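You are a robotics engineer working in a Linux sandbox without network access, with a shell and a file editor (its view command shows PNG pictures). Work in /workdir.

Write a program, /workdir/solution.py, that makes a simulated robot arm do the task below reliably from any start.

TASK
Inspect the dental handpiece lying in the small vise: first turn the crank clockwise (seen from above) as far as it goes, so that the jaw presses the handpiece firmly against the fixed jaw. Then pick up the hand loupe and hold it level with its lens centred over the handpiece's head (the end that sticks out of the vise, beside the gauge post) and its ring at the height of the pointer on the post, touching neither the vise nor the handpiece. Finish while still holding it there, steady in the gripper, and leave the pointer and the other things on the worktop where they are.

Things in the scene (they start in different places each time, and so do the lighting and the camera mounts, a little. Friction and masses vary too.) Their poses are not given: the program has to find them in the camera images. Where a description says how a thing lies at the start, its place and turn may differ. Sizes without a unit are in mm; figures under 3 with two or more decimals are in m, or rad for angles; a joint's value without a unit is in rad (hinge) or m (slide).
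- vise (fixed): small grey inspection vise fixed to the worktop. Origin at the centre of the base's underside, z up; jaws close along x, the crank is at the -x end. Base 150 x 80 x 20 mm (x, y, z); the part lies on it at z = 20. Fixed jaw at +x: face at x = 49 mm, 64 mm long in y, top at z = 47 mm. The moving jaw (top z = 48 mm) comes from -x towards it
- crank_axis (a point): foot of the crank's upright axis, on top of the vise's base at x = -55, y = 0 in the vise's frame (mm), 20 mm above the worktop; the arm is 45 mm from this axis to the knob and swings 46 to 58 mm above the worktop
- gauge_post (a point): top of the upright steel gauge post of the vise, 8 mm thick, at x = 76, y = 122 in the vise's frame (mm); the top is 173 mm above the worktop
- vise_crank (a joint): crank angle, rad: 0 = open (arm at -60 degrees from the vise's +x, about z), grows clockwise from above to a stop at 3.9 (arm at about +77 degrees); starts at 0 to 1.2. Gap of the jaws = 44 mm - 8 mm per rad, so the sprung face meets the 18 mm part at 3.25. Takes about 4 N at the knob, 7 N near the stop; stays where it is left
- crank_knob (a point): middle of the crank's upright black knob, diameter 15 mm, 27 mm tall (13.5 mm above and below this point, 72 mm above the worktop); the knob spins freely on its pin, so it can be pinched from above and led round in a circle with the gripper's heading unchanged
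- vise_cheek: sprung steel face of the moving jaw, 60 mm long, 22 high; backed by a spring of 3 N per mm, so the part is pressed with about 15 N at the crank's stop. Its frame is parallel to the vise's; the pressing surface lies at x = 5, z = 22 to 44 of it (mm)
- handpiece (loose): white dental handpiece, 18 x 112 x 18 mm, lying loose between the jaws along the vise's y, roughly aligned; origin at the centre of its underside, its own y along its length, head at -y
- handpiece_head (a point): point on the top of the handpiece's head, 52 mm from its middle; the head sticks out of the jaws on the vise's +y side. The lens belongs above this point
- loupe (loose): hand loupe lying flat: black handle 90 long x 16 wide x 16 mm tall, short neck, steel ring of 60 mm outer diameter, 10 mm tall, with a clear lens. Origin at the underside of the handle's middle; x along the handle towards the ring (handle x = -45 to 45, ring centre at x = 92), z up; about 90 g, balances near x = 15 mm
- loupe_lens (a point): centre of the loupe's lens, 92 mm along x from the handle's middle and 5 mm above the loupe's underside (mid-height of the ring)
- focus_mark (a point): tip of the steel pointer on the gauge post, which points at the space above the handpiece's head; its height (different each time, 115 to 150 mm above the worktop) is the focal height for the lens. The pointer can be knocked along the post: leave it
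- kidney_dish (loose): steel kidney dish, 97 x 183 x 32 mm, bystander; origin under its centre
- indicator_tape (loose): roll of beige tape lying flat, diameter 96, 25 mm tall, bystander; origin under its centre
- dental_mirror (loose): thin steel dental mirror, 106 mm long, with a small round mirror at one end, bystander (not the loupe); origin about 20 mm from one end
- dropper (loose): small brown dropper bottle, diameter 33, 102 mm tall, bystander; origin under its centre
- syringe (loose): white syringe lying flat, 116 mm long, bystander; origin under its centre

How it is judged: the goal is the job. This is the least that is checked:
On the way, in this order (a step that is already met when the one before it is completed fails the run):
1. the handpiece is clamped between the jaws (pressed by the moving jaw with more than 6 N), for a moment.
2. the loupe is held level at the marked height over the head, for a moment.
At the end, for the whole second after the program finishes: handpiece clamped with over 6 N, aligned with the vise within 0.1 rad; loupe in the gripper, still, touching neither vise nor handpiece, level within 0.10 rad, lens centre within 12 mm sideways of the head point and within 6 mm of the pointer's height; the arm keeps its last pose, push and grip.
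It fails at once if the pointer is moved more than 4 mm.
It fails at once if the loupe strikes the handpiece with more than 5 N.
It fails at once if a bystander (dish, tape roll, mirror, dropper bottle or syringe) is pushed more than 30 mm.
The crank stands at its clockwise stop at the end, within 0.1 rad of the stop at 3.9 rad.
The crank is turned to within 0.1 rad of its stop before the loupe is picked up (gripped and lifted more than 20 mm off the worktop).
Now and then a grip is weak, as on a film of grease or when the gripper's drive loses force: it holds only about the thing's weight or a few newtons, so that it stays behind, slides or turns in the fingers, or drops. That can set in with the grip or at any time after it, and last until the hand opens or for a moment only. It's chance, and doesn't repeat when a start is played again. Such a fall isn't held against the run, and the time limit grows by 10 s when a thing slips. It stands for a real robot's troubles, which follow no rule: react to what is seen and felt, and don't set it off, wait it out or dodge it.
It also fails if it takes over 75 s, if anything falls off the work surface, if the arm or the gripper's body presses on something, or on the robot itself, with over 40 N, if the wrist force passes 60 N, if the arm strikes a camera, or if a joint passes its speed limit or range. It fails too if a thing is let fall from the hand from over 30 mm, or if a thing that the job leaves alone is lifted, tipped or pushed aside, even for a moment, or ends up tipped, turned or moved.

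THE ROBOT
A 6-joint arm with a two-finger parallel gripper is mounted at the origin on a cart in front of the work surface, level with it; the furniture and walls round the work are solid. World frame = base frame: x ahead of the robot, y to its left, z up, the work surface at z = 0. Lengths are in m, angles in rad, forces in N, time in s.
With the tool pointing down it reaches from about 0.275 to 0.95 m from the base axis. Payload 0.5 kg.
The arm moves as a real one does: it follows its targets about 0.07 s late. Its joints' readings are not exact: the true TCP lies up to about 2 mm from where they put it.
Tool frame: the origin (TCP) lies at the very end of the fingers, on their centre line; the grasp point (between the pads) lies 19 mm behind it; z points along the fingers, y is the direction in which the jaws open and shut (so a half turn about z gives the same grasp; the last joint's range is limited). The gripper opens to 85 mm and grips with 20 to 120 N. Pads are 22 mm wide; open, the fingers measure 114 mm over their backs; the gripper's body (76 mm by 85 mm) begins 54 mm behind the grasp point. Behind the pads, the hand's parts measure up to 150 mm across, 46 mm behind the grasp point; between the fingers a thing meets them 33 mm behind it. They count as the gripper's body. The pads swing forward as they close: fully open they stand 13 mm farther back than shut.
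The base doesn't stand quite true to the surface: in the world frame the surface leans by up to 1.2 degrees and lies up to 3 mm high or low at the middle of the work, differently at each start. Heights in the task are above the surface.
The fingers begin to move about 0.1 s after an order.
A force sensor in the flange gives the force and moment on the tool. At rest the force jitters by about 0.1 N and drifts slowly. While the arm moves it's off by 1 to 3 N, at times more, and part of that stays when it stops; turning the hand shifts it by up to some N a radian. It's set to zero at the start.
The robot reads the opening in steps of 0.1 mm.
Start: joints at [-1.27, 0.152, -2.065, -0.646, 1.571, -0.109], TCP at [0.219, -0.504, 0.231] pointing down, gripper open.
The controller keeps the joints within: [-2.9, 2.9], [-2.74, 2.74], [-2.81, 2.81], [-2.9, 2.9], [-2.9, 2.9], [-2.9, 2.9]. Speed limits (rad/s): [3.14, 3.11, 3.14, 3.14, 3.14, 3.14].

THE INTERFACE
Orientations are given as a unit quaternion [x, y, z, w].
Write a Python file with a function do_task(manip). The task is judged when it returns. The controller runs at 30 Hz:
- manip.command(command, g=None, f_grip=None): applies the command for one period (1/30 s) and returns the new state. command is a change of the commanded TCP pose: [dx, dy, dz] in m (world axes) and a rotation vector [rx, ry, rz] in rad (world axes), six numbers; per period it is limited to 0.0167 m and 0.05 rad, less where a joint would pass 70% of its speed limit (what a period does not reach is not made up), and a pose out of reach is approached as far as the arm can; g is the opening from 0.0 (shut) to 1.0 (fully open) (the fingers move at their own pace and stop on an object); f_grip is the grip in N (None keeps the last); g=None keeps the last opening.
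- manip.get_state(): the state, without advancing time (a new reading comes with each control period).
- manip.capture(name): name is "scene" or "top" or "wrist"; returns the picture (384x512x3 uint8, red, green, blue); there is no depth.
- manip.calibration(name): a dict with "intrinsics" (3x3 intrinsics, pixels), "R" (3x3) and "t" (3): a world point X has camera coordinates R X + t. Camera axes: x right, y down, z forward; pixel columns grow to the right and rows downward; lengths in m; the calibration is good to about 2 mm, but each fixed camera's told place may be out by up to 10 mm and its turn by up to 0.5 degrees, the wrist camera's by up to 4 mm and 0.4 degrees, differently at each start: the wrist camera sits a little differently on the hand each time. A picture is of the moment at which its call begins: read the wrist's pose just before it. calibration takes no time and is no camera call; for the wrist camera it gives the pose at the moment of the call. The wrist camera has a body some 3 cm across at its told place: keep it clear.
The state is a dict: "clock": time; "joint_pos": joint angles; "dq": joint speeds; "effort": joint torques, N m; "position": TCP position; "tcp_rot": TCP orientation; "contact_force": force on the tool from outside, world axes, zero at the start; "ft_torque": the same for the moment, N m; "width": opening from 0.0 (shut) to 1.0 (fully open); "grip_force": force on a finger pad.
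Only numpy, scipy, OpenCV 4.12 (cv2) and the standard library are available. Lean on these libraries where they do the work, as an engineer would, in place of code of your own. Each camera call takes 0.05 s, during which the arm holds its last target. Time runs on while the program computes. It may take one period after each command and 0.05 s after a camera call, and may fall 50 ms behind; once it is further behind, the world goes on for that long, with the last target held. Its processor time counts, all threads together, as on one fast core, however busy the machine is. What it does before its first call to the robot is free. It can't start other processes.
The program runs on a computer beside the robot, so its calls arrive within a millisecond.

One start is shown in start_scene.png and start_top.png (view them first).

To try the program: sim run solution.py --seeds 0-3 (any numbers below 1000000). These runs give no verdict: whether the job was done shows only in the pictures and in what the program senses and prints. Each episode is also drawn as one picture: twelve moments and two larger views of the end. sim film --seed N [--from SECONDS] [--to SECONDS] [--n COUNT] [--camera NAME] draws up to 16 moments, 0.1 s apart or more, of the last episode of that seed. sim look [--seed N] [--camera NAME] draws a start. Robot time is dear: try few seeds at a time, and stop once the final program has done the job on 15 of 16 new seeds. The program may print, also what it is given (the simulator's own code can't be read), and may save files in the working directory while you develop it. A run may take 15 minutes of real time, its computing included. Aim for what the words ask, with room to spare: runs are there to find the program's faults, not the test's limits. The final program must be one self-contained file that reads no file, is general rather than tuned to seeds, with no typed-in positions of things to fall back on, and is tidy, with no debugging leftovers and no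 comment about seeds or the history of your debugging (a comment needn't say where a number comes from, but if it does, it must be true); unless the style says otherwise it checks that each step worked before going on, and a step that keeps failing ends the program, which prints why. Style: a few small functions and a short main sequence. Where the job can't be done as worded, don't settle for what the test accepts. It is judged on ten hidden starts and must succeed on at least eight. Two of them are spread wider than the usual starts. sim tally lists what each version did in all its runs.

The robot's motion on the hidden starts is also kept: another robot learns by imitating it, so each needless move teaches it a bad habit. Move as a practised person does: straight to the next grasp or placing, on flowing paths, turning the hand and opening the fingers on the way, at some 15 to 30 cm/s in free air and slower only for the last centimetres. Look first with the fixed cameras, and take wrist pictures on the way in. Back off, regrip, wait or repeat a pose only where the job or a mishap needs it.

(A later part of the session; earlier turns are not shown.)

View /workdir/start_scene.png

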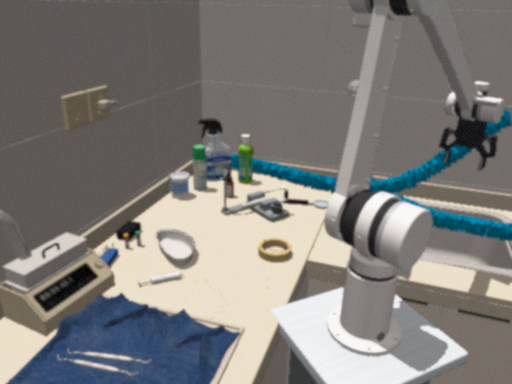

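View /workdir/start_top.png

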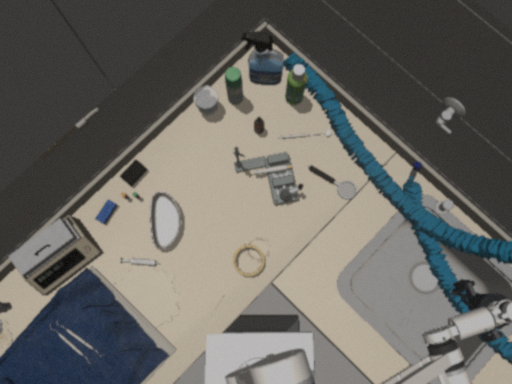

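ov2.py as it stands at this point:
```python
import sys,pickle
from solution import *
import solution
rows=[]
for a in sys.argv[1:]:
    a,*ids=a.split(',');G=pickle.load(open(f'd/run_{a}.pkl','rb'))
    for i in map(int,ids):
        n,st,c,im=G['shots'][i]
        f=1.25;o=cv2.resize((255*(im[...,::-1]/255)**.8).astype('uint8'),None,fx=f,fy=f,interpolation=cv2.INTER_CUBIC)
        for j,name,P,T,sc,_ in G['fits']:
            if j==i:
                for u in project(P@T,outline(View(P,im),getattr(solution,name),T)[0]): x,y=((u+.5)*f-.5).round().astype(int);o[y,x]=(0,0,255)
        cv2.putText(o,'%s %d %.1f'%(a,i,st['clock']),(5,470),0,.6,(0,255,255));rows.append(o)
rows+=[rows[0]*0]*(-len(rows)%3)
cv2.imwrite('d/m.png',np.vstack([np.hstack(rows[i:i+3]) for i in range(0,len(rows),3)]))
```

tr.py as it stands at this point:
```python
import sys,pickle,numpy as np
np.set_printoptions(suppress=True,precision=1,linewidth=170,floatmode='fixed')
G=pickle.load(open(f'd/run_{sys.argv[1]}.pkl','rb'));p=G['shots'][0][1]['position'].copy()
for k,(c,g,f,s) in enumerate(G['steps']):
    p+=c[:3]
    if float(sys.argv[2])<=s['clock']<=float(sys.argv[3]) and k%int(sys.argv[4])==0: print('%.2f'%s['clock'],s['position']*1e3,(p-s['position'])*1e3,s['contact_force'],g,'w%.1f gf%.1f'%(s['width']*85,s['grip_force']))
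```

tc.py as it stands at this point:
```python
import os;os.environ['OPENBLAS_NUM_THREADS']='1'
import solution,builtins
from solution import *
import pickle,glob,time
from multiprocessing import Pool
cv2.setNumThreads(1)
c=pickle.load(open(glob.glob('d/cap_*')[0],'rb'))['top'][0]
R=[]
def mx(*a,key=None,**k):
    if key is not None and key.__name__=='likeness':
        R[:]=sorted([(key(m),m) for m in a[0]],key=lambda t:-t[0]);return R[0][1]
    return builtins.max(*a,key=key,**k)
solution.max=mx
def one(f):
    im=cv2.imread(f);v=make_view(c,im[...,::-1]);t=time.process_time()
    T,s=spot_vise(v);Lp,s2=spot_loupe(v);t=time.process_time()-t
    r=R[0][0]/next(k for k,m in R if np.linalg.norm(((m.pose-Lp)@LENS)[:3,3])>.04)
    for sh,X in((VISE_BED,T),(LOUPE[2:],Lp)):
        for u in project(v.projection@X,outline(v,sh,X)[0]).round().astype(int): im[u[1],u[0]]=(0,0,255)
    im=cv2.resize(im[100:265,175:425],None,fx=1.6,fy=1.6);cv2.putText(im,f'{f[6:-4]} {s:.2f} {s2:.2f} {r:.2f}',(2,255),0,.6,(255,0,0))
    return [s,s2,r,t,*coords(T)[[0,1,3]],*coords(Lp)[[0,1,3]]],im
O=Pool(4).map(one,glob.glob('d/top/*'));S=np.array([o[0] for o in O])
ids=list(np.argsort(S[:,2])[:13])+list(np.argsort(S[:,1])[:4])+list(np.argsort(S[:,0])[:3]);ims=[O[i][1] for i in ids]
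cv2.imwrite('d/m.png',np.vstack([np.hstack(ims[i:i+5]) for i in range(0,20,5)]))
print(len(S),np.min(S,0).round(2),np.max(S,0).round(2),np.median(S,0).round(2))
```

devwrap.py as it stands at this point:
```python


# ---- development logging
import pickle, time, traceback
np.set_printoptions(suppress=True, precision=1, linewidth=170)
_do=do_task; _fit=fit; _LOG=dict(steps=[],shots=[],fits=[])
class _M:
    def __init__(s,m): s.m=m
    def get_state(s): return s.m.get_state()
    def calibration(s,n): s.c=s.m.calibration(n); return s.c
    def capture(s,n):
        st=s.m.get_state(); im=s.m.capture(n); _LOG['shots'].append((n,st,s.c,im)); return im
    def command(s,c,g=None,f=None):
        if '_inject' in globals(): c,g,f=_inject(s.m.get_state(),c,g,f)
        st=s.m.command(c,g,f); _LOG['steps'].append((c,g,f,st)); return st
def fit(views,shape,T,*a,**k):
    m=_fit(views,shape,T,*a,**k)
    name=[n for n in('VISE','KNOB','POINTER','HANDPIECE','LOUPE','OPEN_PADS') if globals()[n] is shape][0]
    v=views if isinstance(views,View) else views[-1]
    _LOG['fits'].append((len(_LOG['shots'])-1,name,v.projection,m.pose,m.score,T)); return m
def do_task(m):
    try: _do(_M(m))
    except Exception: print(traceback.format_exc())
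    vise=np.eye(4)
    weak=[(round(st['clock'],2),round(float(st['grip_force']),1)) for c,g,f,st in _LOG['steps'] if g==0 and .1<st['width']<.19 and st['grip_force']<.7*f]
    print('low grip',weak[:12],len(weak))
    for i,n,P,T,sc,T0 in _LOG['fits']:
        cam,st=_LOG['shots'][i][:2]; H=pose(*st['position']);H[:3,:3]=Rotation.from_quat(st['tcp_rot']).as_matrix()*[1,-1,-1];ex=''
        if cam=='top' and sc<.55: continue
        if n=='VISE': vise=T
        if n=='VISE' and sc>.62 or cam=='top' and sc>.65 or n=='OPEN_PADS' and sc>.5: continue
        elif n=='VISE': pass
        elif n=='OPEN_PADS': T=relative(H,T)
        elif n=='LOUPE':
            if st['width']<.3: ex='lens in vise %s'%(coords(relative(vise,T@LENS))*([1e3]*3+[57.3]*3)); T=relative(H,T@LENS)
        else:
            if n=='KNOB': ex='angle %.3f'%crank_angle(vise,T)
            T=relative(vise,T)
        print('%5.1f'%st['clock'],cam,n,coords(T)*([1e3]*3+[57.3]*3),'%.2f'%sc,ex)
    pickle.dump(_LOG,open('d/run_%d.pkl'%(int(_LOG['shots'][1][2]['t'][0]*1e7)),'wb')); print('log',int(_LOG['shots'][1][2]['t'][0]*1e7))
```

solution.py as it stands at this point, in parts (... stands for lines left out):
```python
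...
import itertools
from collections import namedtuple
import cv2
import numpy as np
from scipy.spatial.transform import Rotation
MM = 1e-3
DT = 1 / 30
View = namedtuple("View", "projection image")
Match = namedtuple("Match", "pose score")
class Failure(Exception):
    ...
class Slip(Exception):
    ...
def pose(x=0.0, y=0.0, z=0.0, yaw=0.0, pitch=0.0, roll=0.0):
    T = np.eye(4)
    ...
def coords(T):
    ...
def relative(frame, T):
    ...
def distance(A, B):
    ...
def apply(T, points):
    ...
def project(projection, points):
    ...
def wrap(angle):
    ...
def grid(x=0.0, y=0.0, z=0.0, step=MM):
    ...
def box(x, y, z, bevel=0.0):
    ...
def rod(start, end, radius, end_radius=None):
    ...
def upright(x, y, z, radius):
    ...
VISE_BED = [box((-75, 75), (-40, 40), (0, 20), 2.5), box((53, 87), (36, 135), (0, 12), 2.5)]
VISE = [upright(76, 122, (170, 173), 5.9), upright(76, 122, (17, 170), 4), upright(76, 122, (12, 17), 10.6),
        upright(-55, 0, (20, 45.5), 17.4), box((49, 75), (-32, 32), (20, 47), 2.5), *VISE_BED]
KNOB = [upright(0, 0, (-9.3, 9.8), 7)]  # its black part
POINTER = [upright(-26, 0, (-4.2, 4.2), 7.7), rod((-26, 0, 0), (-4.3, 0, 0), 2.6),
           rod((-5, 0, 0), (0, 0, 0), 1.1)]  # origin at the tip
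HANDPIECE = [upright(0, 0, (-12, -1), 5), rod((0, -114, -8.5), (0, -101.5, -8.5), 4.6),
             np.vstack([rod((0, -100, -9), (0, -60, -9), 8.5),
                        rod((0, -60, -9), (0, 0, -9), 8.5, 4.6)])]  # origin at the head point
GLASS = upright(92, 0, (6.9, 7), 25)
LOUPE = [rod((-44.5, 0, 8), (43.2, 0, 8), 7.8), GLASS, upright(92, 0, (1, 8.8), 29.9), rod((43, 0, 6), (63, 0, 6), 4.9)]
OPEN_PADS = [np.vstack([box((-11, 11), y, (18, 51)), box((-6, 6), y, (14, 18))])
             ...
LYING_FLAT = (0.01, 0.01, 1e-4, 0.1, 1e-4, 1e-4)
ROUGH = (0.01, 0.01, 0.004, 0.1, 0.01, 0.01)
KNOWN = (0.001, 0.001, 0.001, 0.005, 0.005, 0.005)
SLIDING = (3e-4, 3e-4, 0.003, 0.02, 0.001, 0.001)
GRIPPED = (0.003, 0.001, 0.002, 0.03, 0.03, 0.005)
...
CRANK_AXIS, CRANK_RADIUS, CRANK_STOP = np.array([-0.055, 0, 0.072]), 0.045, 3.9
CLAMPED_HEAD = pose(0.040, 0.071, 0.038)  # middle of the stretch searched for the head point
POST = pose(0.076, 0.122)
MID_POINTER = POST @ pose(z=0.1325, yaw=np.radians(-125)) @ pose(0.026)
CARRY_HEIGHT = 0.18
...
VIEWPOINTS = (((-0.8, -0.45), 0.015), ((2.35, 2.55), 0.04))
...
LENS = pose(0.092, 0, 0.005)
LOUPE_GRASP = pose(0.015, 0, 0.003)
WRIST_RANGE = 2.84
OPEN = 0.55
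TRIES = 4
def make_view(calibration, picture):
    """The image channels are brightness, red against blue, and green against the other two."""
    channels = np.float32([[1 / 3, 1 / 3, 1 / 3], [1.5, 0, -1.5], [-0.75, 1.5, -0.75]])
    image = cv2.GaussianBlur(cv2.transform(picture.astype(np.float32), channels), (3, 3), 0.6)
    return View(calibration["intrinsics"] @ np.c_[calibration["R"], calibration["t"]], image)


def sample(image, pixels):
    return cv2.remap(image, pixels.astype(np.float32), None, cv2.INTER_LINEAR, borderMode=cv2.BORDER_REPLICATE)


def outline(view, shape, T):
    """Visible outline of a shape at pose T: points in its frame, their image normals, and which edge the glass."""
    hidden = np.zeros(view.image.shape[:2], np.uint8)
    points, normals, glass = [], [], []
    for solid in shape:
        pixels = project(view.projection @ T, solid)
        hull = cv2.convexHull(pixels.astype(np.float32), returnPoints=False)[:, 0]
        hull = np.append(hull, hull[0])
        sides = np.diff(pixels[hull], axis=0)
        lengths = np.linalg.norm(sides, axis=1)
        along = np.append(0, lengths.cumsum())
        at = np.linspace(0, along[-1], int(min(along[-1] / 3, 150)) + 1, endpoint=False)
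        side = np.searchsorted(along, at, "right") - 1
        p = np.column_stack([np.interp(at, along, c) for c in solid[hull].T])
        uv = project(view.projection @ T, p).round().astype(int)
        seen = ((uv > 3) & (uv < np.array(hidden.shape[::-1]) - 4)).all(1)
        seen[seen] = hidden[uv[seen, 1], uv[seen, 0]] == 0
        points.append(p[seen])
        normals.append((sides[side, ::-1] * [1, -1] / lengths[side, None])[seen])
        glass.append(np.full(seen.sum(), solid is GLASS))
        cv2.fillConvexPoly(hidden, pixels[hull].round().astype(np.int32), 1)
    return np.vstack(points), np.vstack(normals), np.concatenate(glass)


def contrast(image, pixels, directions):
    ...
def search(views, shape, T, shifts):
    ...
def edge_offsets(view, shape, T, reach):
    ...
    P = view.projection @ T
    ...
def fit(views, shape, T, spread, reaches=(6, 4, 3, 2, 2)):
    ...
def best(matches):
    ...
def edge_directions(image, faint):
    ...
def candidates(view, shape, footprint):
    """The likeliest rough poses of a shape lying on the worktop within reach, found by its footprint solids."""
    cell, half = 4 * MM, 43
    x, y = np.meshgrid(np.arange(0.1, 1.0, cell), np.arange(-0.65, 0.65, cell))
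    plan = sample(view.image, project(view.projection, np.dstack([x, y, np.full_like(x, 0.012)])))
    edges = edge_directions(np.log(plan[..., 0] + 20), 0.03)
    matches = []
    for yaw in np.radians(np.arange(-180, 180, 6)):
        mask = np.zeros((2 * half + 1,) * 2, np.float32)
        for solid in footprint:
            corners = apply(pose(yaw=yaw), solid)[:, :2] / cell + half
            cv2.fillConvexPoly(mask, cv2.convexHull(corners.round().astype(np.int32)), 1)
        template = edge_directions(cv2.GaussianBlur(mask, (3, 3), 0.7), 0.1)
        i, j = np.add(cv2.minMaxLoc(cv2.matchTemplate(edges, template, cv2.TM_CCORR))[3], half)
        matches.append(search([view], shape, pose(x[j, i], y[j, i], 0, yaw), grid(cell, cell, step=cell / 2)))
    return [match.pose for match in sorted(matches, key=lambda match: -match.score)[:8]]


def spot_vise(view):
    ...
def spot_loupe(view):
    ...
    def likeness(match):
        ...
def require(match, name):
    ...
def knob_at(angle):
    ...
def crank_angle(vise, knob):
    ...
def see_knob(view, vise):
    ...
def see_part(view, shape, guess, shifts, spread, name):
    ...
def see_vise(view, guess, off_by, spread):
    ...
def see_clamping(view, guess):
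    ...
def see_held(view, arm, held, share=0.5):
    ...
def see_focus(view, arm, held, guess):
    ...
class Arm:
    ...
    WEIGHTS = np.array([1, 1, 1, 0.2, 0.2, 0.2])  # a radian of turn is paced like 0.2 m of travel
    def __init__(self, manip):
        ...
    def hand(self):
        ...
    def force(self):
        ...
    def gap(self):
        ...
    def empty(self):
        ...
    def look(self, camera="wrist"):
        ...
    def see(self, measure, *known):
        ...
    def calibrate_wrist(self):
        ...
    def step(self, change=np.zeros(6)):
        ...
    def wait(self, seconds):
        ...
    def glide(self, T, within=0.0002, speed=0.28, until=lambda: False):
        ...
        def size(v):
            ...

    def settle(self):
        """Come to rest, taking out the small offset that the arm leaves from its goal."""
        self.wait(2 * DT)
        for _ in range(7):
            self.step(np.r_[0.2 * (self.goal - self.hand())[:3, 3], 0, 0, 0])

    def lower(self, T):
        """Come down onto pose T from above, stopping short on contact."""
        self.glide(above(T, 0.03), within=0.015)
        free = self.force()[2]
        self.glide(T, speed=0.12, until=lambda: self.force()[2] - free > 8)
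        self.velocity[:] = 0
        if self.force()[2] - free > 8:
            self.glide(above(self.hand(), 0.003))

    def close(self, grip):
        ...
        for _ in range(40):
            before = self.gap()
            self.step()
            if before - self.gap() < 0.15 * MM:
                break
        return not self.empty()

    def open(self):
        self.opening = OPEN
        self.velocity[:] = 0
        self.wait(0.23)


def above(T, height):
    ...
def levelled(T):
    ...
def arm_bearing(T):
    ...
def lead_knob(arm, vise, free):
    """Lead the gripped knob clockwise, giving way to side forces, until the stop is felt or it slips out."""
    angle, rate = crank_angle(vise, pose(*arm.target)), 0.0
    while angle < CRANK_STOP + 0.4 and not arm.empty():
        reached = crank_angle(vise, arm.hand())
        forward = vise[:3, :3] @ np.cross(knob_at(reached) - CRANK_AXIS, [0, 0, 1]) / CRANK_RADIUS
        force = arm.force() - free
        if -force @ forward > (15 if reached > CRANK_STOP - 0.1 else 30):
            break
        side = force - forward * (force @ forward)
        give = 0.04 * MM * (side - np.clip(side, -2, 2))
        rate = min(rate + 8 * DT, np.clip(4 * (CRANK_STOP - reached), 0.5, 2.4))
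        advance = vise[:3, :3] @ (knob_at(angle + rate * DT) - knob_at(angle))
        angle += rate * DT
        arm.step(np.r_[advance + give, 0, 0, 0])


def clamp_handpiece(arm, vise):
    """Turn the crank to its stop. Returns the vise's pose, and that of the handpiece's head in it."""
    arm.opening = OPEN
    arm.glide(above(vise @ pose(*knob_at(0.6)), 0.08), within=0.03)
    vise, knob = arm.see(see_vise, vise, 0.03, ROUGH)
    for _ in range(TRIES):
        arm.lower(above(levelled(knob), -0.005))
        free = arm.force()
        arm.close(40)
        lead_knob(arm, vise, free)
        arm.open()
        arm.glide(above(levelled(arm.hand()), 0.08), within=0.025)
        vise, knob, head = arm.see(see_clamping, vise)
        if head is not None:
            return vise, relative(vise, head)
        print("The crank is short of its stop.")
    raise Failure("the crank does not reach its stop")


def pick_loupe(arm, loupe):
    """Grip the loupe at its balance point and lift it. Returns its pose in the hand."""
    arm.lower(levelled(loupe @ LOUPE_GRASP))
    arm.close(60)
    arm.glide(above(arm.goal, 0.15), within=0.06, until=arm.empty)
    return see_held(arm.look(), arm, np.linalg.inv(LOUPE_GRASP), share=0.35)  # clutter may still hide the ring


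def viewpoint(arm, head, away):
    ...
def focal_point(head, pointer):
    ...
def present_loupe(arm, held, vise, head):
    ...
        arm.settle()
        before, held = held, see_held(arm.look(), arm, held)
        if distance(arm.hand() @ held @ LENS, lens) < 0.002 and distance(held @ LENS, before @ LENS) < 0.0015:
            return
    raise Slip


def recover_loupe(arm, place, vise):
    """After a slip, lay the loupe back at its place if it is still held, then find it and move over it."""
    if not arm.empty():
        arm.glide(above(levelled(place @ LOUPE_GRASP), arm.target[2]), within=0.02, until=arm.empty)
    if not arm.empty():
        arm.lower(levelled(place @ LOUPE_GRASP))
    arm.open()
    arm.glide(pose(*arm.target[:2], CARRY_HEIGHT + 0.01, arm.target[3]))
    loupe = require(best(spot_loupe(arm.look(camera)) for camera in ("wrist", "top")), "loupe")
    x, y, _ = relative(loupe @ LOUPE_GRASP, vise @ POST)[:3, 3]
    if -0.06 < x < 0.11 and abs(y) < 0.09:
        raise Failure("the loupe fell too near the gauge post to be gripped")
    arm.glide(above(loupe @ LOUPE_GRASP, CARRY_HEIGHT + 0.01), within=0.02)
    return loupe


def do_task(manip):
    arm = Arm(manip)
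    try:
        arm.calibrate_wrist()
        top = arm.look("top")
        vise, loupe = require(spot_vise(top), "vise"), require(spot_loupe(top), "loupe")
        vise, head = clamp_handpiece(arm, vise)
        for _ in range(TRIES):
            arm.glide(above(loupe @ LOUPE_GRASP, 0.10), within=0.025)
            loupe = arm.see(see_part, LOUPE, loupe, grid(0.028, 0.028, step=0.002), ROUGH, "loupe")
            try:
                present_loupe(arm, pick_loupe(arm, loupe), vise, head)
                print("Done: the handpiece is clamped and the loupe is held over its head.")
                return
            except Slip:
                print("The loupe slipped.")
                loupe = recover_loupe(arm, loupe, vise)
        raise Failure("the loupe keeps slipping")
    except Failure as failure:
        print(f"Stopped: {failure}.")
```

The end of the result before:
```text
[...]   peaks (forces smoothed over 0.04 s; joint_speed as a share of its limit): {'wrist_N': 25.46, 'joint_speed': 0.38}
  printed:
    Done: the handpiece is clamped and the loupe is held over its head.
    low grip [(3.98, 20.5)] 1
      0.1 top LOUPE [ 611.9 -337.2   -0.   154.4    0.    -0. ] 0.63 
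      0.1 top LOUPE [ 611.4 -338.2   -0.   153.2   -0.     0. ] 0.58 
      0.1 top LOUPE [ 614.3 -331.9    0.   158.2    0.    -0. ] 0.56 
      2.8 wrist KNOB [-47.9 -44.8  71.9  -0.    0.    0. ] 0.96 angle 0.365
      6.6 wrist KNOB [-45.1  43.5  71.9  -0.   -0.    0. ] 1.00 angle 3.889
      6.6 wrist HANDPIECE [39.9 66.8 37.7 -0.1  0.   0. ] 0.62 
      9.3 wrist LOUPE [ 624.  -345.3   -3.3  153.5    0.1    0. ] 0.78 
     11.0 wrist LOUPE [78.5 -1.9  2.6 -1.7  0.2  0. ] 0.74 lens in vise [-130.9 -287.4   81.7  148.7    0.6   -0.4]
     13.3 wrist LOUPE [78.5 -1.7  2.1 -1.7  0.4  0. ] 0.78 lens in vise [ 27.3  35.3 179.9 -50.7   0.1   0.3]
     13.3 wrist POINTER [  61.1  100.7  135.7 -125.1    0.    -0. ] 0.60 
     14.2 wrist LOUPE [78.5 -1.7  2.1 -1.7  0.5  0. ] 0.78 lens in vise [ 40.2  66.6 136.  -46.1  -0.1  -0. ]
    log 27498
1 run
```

```bash
cd /workdir; cat > inj.py <<'E'

_I=dict(n=0,prev=1,t0=0)
def _inject(st,c,g,f):
    if g==0 and _I['prev']!=0: _I['n']+=1;_I['t0']=st['clock']
    _I['prev']=g;t=st['clock']-_I['t0']
    a,b=_PLAN.get(_I['n'],(0,0))
    return c,(0.27 if g==0 and a<t<b else g),f
E
sed -i "s/        if cam=='top' and sc<.55: continue/        if cam=='top' or n=='LOUPE' and st['width']>.3 and abs(T[2,3])<3e-5 and sc<.6: continue/" devwrap.py
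(cat solution.py devwrap.py inj.py; echo "_PLAN={1:(.45,1.05),3:(.4,.7),4:(1.0,1.25)}") > dev.py; sim run dev.py --seeds 8
(cat solution.py devwrap.py inj.py; echo "_PLAN={1:(1.75,2.5),3:(2.0,2.25)}") > dev.py; sim run dev.py --seeds 10
```

```text
seed 8: stopped at 14.11 s: the force at the wrist passed 60 N (14.11 s, 0.63 s of it while the program computed)
  peaks (forces smoothed over 0.04 s; joint_speed as a share of its limit): {'wrist_N': 60.93, 'joint_speed': 0.27}
  printed:
    The crank is short of its stop.
    The loupe slipped.
seed 8 drawn, picture: /workdir/pics/film_24_8.png
1 run
seed 10: ran (17.16 s, 1.61 s of it while the program computed)
  peaks (forces smoothed over 0.04 s; joint_speed as a share of its limit): {'wrist_N': 25.04, 'joint_speed': 0.22}
  printed:
    The crank is short of its stop.
    The loupe slipped.
    Stopped: the loupe fell too near the gauge post to be gripped.
    low grip [(3.97, 18.8), (6.3, 0.0), (6.33, 0.0), (8.15, 19.1), (13.82, 0.0), (13.85, 0.0)] 6
      2.8 wrist KNOB [-54.6 -45.7  71.7  -0.    0.    0. ] 1.00 angle 0.514
      6.9 wrist KNOB [-61.5  43.8  71.9  -0.   -0.    0. ] 1.00 angle 3.518
      9.6 wrist KNOB [-44.9  43.1  72.   -0.   -0.    0. ] 1.00 angle 3.896
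      9.6 wrist HANDPIECE [40.1 66.8 37.8  0.  -0.   0. ] 0.77 
     10.5 wrist LOUPE [ 549.  -213.5   -2.9  -30.4    0.1   -0. ] 0.96 
     12.2 wrist LOUPE [76.1  0.3  2.8 -0.3  0.3  0. ] 0.75 lens in vise [  93.7 -179.    84.5  -14.2   -0.7    0.1]
     13.3 wrist LOUPE [76.2  0.5  2.5 -0.2  0.7  0. ] 0.72 lens in vise [ 36.   37.5 177.  -25.2   0.2   0. ]
     13.3 wrist POINTER [  61.1  100.7  149.2 -125.     0.    -0. ] 0.81 
     14.2 wrist LOUPE [76.9  0.1  0.6 -0.6  1.6  0. ] 0.11 lens in vise [ 40.8  66.2 148.4 -26.2   0.8  -0. ]
     15.0 wrist LOUPE [591.8 106.2   0.  -45.6  -0.   -0. ] 0.65 
     15.0 wrist LOUPE [592.2 105.9   0.  -45.2  -0.    0. ] 0.91 
     15.0 wrist LOUPE [637.4 -49.2   0.   77.7  -0.   -0. ] 0.70 
     15.0 wrist LOUPE [647.1 -50.8   0.   83.9  -0.   -0. ] 0.62 
     15.0 wrist LOUPE [656.7 132.7   0.  -89.9  -0.    0. ] 0.63 
     15.0 wrist LOUPE [ 679.   130.     0.  -103.8   -0.     0. ] 0.60 
    log 86309
seed 10 drawn, picture: /workdir/pics/film_25_10.png
1 run
```

```bash
cd /workdir; sim film --seed 8 --from 12.6 --to 14.11 --n 16 --camera wrist
```

View /workdir/pics/film_25_10.png

```text
picture: /workdir/pics/part_2_8.png
```

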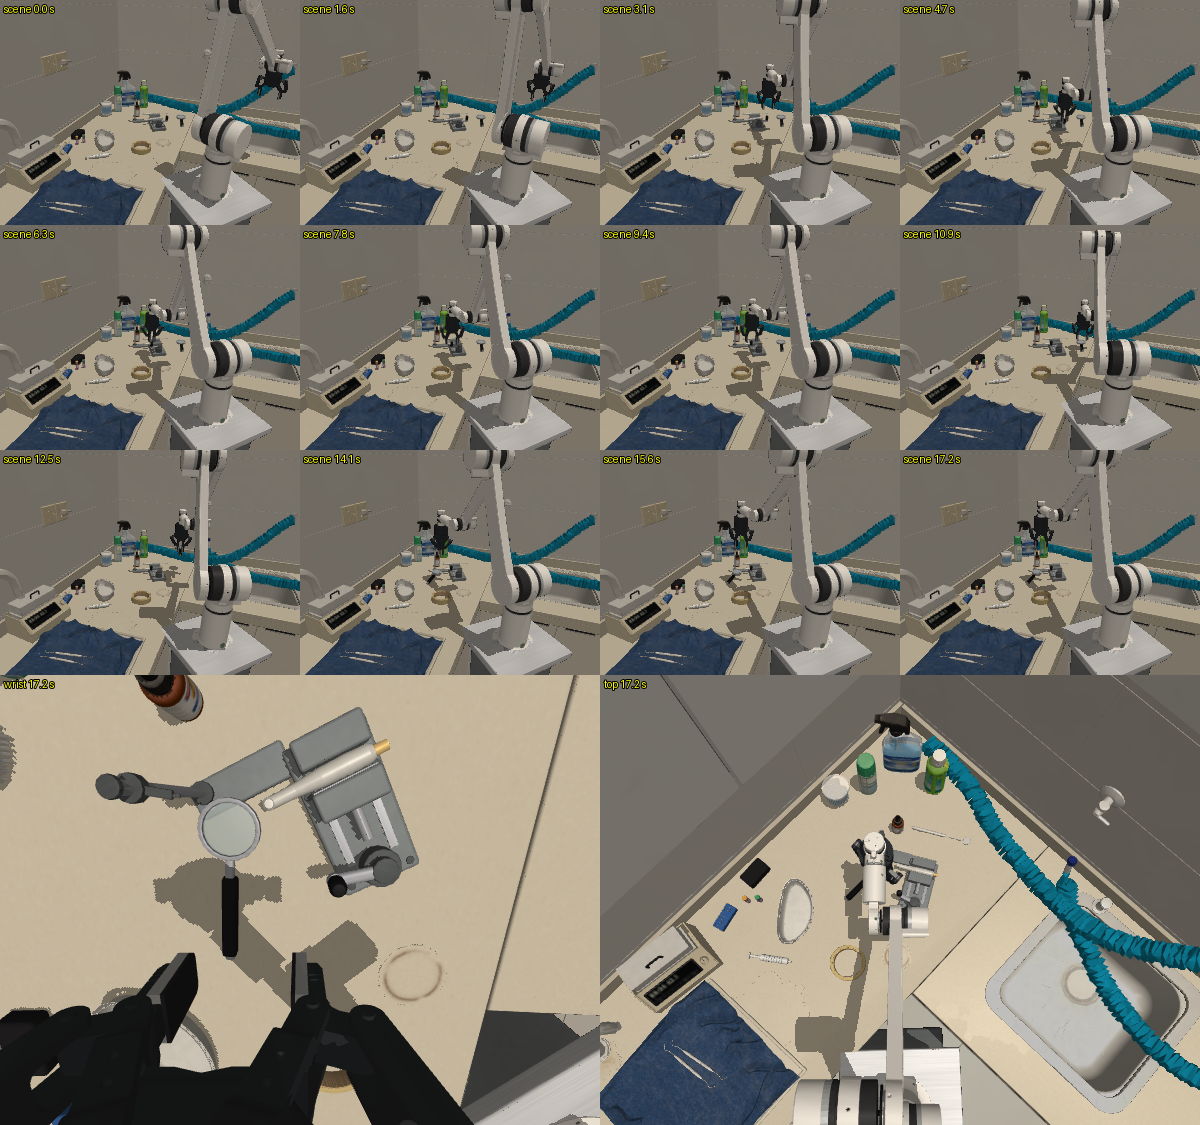

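View /workdir/pics/part_2_8.png

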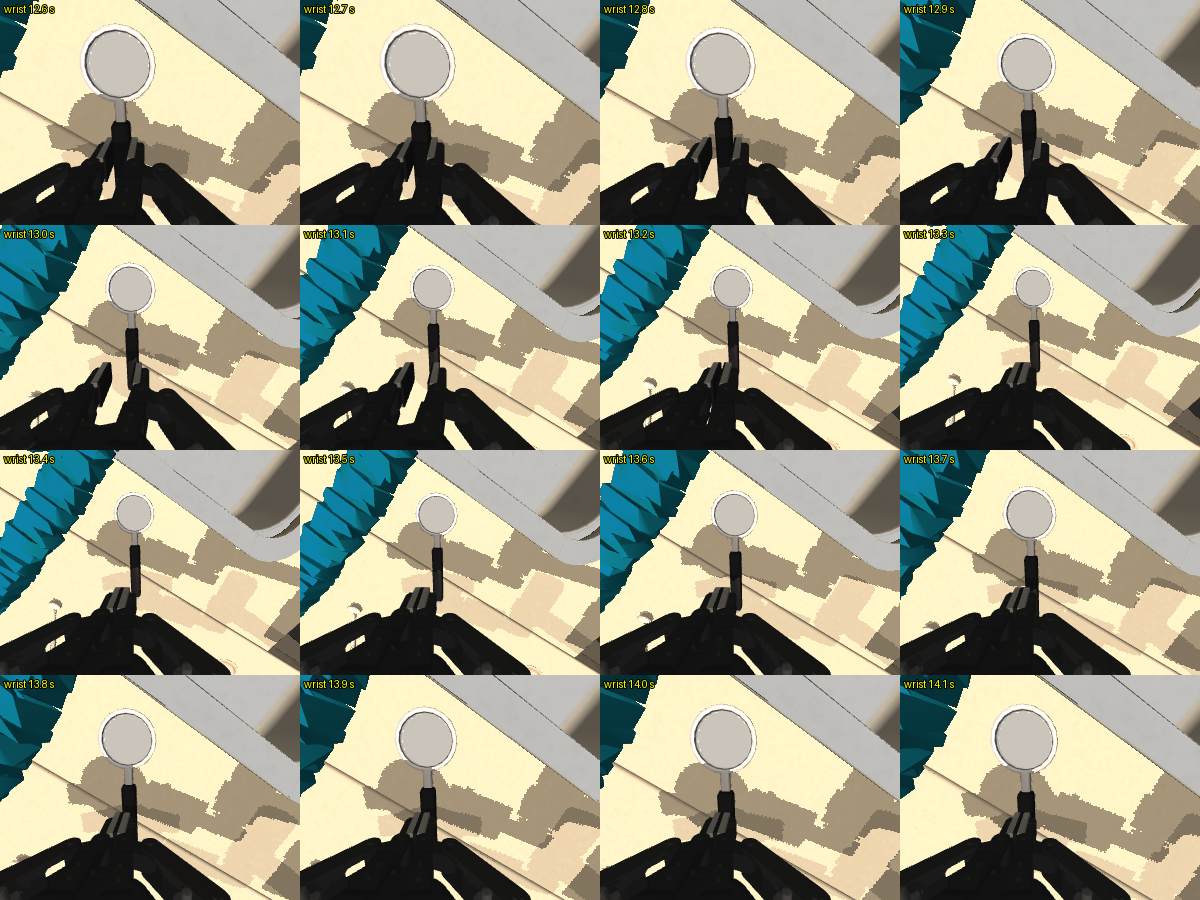

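```bash
cd /workdir; python - <<'E'
s=open('solution.py').read()
a=s.index('    def lower(self');b=s.index('    def open(self')
s=s[:a]+'''    def lower(self, T, speed=0.08, until=lambda: False):
        """Come down slowly to pose T, stopping short and unloading on contact."""
        def touching():
            return self.force()[2] - free > 7

        free = self.force()[2]
        self.glide(T, speed=speed, until=lambda: touching() or until())
        self.velocity[:] = 0
        if touching():
            self.step(np.r_[0, 0, self.hand()[2, 3] + 0.002 - self.target[2], 0, 0, 0])

    def grasp(self, T, grip):
        """Come down onto pose T and close the fingers. Returns the force reading from before they closed."""
        self.glide(above(T, 0.022), within=0.012)
        self.lower(T)
        self.opening, self.grip = 0.0, grip
        self.wait(0.1)
        free = self.force()
        self.wait(0.1)
        for _ in range(40):
            before = self.gap()
            self.step()
            if before - self.gap() < 0.15 * MM:
                break
        return free

'''+s[b:]
def rep(a,b):
    global s
    assert a in s,a
    s=s.replace(a,b)
rep('''        arm.lower(above(levelled(knob), -0.005))
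        free = arm.force()
        arm.close(40)
''','''        free = arm.grasp(above(levelled(knob), -0.005), grip=40, clearance=0.035)
''')
rep('''    arm.lower(levelled(loupe @ LOUPE_GRASP))
    arm.close(60)
''','''    arm.grasp(levelled(loupe @ LOUPE_GRASP), grip=60, clearance=0.022)
''')
rep("def grasp(self, T, grip):","def grasp(self, T, grip, clearance):")
rep("above(T, 0.022)","above(T, clearance)")
a=s.index('def recover_loupe');b=s.index('def do_task')
s=s[:a]+'''def recover_loupe(arm, place, vise):
    """After a slip, lay the loupe back at its place if it is still held. Returns where it then lies."""
    grasp = levelled(place @ LOUPE_GRASP)
    arm.glide(above(grasp, arm.target[2]), within=0.01, until=arm.empty)
    arm.lower(grasp, speed=0.06, until=arm.empty)
    arm.open()
    arm.glide(pose(*arm.target[:2], max(arm.target[2], 0.11), arm.target[3]))
    sightings = (spot_loupe(arm.look(camera)) for camera in ("wrist", "top"))
    loupe = next((seen.pose for seen in sightings if seen.score > 0.7 or distance(seen.pose, place) < 0.03), None)
    if loupe is None:
        raise Failure("cannot find the loupe lying flat on the worktop")
    x, y, _ = relative(loupe @ LOUPE_GRASP, vise @ POST)[:3, 3]
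    if -0.06 < x < 0.13 and abs(y) < 0.09:
        raise Failure("the loupe fell too near the gauge post to be picked up")
    if distance(loupe, place) > 0.05:
        arm.glide(pose(*arm.target[:2], CARRY_HEIGHT + 0.02, arm.target[3]), within=0.02)
        arm.glide(above(loupe @ LOUPE_GRASP, CARRY_HEIGHT + 0.01), within=0.02)
    return loupe


'''+s[b:]
open('solution.py','w').write(s)
E
(cat solution.py devwrap.py inj.py; echo "_PLAN={2:(.4,.7),3:(1.15,1.4)}") > dev.py; sim run dev.py --seeds 8
(cat solution.py devwrap.py; cat <<'E'
_sh=see_held;_n=[0]
def see_held(*a,**k):
    _n[0]+=1
    if _n[0]==3: raise Slip
    return _sh(*a,**k)
E
) > dev.py; sim run dev.py --seeds 9
```

```text
seed 8: ran (12.98 s, 1.32 s of it while the program computed)
  peaks (forces smoothed over 0.04 s; joint_speed as a share of its limit): {'wrist_N': 33.7, 'joint_speed': 0.27}
  printed:
    The loupe slipped.
    Stopped: cannot find the loupe lying flat on the worktop.
    low grip [(4.38, 22.8), (10.6, 0.0)] 2
      0.0 wrist OPEN_PADS [-0.5  0.2  1.9 -0.1 -0.  -0.1] 0.49 
      3.0 wrist KNOB [-37.7 -41.7  71.9   0.    0.    0. ] 1.00 angle 0.129
      7.1 wrist KNOB [-45.2  43.8  71.9  -0.    0.   -0. ] 0.97 angle 3.885
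      7.1 wrist HANDPIECE [40.1 70.1 37.6 -0.1 -0.   0. ] 0.78 
      8.7 wrist LOUPE [ 519.3 -265.4   -3.9 -102.1    0.3   -0. ] 0.84 
     10.5 wrist LOUPE [75.9  0.8  1.4  0.1  0.4 -0. ] 0.10 lens in vise [-143.3 -435.5   77.9 -114.7    0.3    0.1]
    log 540466
seed 8 drawn, picture: /workdir/pics/film_26_8.png
1 run
seed 9: ran (23.7 s, 1.08 s of it while the program computed)
  peaks (forces smoothed over 0.04 s; joint_speed as a share of its limit): {'wrist_N': 25.9, 'joint_speed': 0.47}
  printed:
    The loupe slipped.
    Done: the handpiece is clamped and the loupe is held over its head.
    low grip [(4.52, 21.8), (19.62, 23.1), (19.65, 16.4), (19.68, 15.2), (19.72, 14.7), (19.75, 14.5), (19.78, 14.4), (19.82, 14.4), (19.9, 14.4), (19.93, 14.4), (19.97, 14.4), (20.0, 14.4)] 81
      0.0 wrist OPEN_PADS [ 0.2 -2.7  2.1  0.  -0.1 -0. ] 0.47 
      3.2 wrist KNOB [-34.3 -39.8  72.    0.   -0.    0. ] 0.98 angle 0.044
      7.2 wrist KNOB [-45.3  43.8  72.    0.   -0.   -0. ] 1.00 angle 3.883
      7.2 wrist HANDPIECE [40.4 75.1 37.7 -0.1 -0.   0. ] 0.66 
      8.6 wrist LOUPE [ 493.8 -249.6   -0.1   83.2    0.    -0. ] 0.84 
     10.3 wrist LOUPE [77.3  0.3  2.1 -0.3  0.3  0. ] 0.75 lens in vise [-184.2 -174.2   81.2   70.5   -0.4   -0. ]
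     11.9 wrist LOUPE [77.3  0.3  2.1 -0.2  0.4  0. ] 0.77 lens in vise [  5.6  31.6 178.5 131.5  -0.1  -0.2]
     11.9 wrist POINTER [  61.1  100.7  131.7 -125.1    0.    -0. ] 0.64 
     17.7 wrist LOUPE [ 493.6 -248.6   -0.    83.3    0.    -0. ] 0.87 
     17.7 wrist LOUPE [ 493.6 -248.6   -0.    83.3    0.    -0. ] 0.87 
     18.0 wrist LOUPE [ 493.6 -248.6   -0.7   83.3    0.1   -0. ] 0.90 
     19.8 wrist LOUPE [77.4  0.2  3.  -0.3  0.1  0. ] 0.76 lens in vise [-185.2 -174.5   82.7   70.5   -0.5   -0.5]
     21.4 wrist LOUPE [77.4  0.3  3.  -0.3  0.4  0. ] 0.78 lens in vise [  4.6  34.1 179.9 131.7   0.5  -0.2]
     21.4 wrist POINTER [  61.1  100.7  131.5 -125.     0.    -0. ] 0.64 
     22.4 wrist LOUPE [77.4  0.4  2.8 -0.2  0.7  0. ] 0.72 lens in vise [ 41.1  73.9 132.2 134.7   0.8  -0.2]
    log -121188
seed 9 drawn, picture: /workdir/pics/film_27_9.png
1 run
```

```bash
cd /workdir; python ov2.py 540466,5,6,7; python tr.py 540466 3.9 7 3
```

View /workdir/d/m.png

```text
3.98 [519.8  51.1  66.7] [ 0.6  0.8 -1.3] [ 8.8  1.3 -0.7] 0.55 w46.8 gf0.0
4.08 [519.8  51.4  64.3] [0.7 0.6 0.5] [ 7.8  1.1 -0.4] 0.0 w46.8 gf0.0
4.18 [520.3  51.4  64.7] [0.1 0.6 0.1] [ 8.1  1.0 -0.5] 0.0 w43.2 gf0.0
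4.28 [520.4  51.4  64.7] [0.1 0.6 0.1] [ 8.3  1.1 -0.4] 0.0 w28.6 gf0.0
4.38 [520.4  51.2  64.8] [-0.0  0.7  0.0] [ 7.4 -0.9  2.3] 0.0 w13.8 gf22.8
4.48 [520.5  51.3  64.8] [-0.4  0.5  0.1] [ 5.9 -2.0  3.6] 0.0 w13.2 gf44.4
4.58 [520.4  51.3  65.0] [-3.4 -1.5  0.0] [ 7.2 -1.2 -2.4] 0.0 w13.2 gf43.7
4.68 [518.0  49.9  65.4] [-7.3 -3.4 -1.2] [ 17.5  -2.8 -13.0] 0.0 w13.2 gf42.6
4.78 [511.5  46.4  65.3] [-10.7  -3.0  -2.1] [15.9 -1.8 -6.9] 0.0 w13.2 gf43.4
4.88 [502.0  43.6  65.3] [-12.0  -0.7  -2.5] [15.9 -5.1 -2.8] 0.0 w13.2 gf43.7
4.98 [491.2  43.0  65.3] [-11.6   1.7  -2.6] [12.0 -6.3 -1.6] 0.0 w13.2 gf43.9
5.08 [480.8  44.7  65.4] [-10.9   4.6  -2.6] [12.6 -1.3 -1.5] 0.0 w13.2 gf43.8
5.18 [471.6  48.9  65.4] [-9.9  7.2 -2.7] [ 9.1 -7.2  2.2] 0.0 w13.2 gf44.4
5.28 [463.4  55.0  65.3] [-8.3  9.3 -2.3] [  4.7 -10.0   7.3] 0.0 w13.2 gf45.0
5.38 [456.3  63.4  65.3] [-6.1 10.2 -1.4] [  0.6 -10.7   9.2] 0.0 w13.2 gf45.2
5.48 [451.3  73.8  65.6] [-3.4 10.2 -1.2] [ 4.4 -6.5  0.4] 0.0 w13.2 gf44.1
5.58 [449.1  85.0  65.6] [-0.5  9.7 -1.2] [ 8.7 -4.6 -3.9] 0.0 w13.2 gf43.7
5.68 [449.6  95.5  65.9] [ 3.0  9.4 -2.7] [ 14.4  -5.6 -17.1] 0.0 w13.2 gf42.3
5.78 [453.4 106.8  65.1] [ 5.1  7.1 -2.3] [-3.5  1.3 14.2] 0.0 w13.2 gf45.6
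5.88 [459.2 116.2  65.4] [ 6.4  5.4 -1.4] [ 2.0 -0.8  0.4] 0.0 w13.2 gf44.1
5.98 [466.0 122.9  65.3] [ 8.8  4.1 -1.4] [ 1.4  0.9 -1.6] 0.0 w13.2 gf43.9
6.08 [475.3 128.5  65.2] [ 9.5  1.6 -1.3] [-0.8  4.2  0.6] 0.0 w13.1 gf44.2
6.18 [484.6 131.6  65.2] [ 7.0 -0.4 -1.2] [ 0.4  6.8 -0.7] 0.0 w13.1 gf44.0
6.28 [490.4 132.5  65.1] [ 4.5 -0.8 -1.1] [ 0.6  5.2 -1.2] 0.0 w13.1 gf44.0
6.38 [492.9 132.7  65.0] [ 4.3 -0.9 -1.1] [ 1.2  3.2 -0.9] 0.0 w13.2 gf44.0
6.48 [494.5 132.8  64.9] [ 4.9 -1.3 -0.9] [-3.3  0.8  2.7] 0.0 w13.2 gf44.3
6.58 [494.9 132.9  64.5] [ 6.0 -1.6 -0.2] [-13.2   0.3  14.1] 0.55 w13.2 gf45.6
6.68 [495.8 132.7  64.9] [ 5.1 -1.5 -0.6] [10.0  1.3 -1.4] 0.55 w16.8 gf0.0
6.78 [500.4 133.2  67.2] [ 0.5 -1.9 -2.9] [8.3 1.2 0.2] 0.55 w31.4 gf0.0
6.88 [501.0 133.1  67.6] [-0.2 -1.6  5.4] [ 8.7  1.2 -0.7] 0.55 w45.8 gf0.0
6.98 [497.7 132.3  74.6] [ 3.0 -0.4 20.1] [ 8.2  1.1 -2.5] 0.55 w46.8 gf0.0
```

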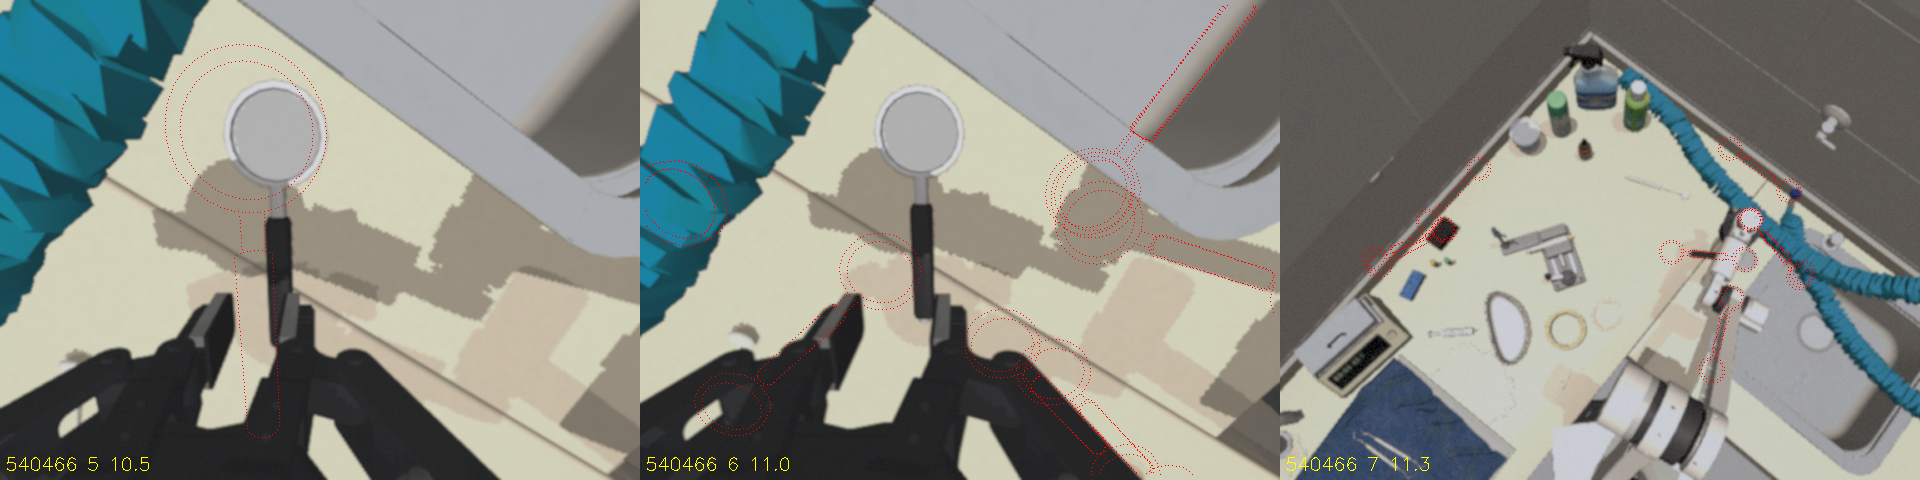

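```bash
cd /workdir; python - <<'E'
s=open('solution.py').read()
def rep(a,b):
    global s
    assert a in s,a
    s=s.replace(a,b)
rep('''    plan = sample(view.image, project(view.projection, np.dstack([x, y, np.full_like(x, 0.012)])))
    edges = edge_directions(np.log(plan[..., 0] + 20), 0.03)
''','''    pixels = project(view.projection, np.dstack([x, y, np.full_like(x, np.vstack(footprint)[:, 2].mean())]))
    edges = edge_directions(np.log(sample(view.image, pixels)[..., 0] + 20), 0.03)
    edges[~in_picture(view, pixels)] = 0
''')
rep("seen = ((uv > 3) & (uv < np.array(hidden.shape[::-1]) - 4)).all(1)","seen = in_picture(view, uv)")
rep('''def sample(''','''def shrunk(view, scale):
    image = cv2.resize(view.image, None, fx=scale, fy=scale, interpolation=cv2.INTER_AREA)
    return View(np.diag([scale, scale, 1]) @ view.projection, image)


def in_picture(view, pixels):
    return ((pixels > 3) & (pixels < np.array(view.image.shape[1::-1]) - 4)).all(-1)


def sample(''')
rep('''spot_loupe(arm.look(camera)) for camera in ("wrist", "top"))''','''spot_loupe(shrunk(arm.look(camera), scale)) for camera, scale in (("wrist", 0.375), ("top", 1)))''')
rep("(15 if reached","(14 if reached");rep("reached), 0.5, 2.4)","reached), 0.4, 2.4)")
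open('solution.py','w').write(s)
E
cat > tw.py <<'E'
import pickle,glob
from solution import *
for f in glob.glob('d/run_*'):
    G=pickle.load(open(f,'rb'));seen=set()
    for i,n,P,T,sc,T0 in G['fits']:
        cam,st,c,im=G['shots'][i]
        if n=='LOUPE' and cam=='wrist' and st['width']>.4 and i not in seen:
            if not seen: ref=T
            seen.add(i);m=spot_loupe(shrunk(View(P,make_view(c,im).image),.375));print(f[6:-4],i,'%.0f mm %.2f'%(1e3*distance(m.pose@LENS,ref@LENS),m.score),end=' | ')
E
python tw.py; echo; python tc.py
```

```text
357622 4 3 mm 0.94 | 27498 4 131 mm 0.49 | -121188 4 1 mm 0.90 | -121188 8 2 mm 0.97 | -121188 9 2 mm 0.96 | 226073 4 2 mm 0.99 | 57037 4 2 mm 0.59 | 86309 5 3 mm 1.00 | 86309 9 302 mm 0.98 | -111994 4 184 mm 0.54 | 306585 4 6 mm 0.97 | 540466 4 4 mm 0.83 | -54466 4 1 mm 0.86 | 162415 4 7 mm 0.86 | 467387 4 2 mm 0.99 | -27872 4 2 mm 0.93 | 288049 4 3 mm 0.95 | 307755 4 4 mm 0.87 | 16513 4 1 mm 0.75 | 
252 [ 0.61  0.6   1.36  0.69  0.47 -0.09 -0.5   0.43 -0.39 -3.13] [ 0.92  0.99  7.27  0.95  0.69  0.24  0.47  0.73 -0.02  3.11] [ 0.82  0.78  3.18  0.83  0.57  0.04 -0.02  0.57 -0.19 -0.13]
```

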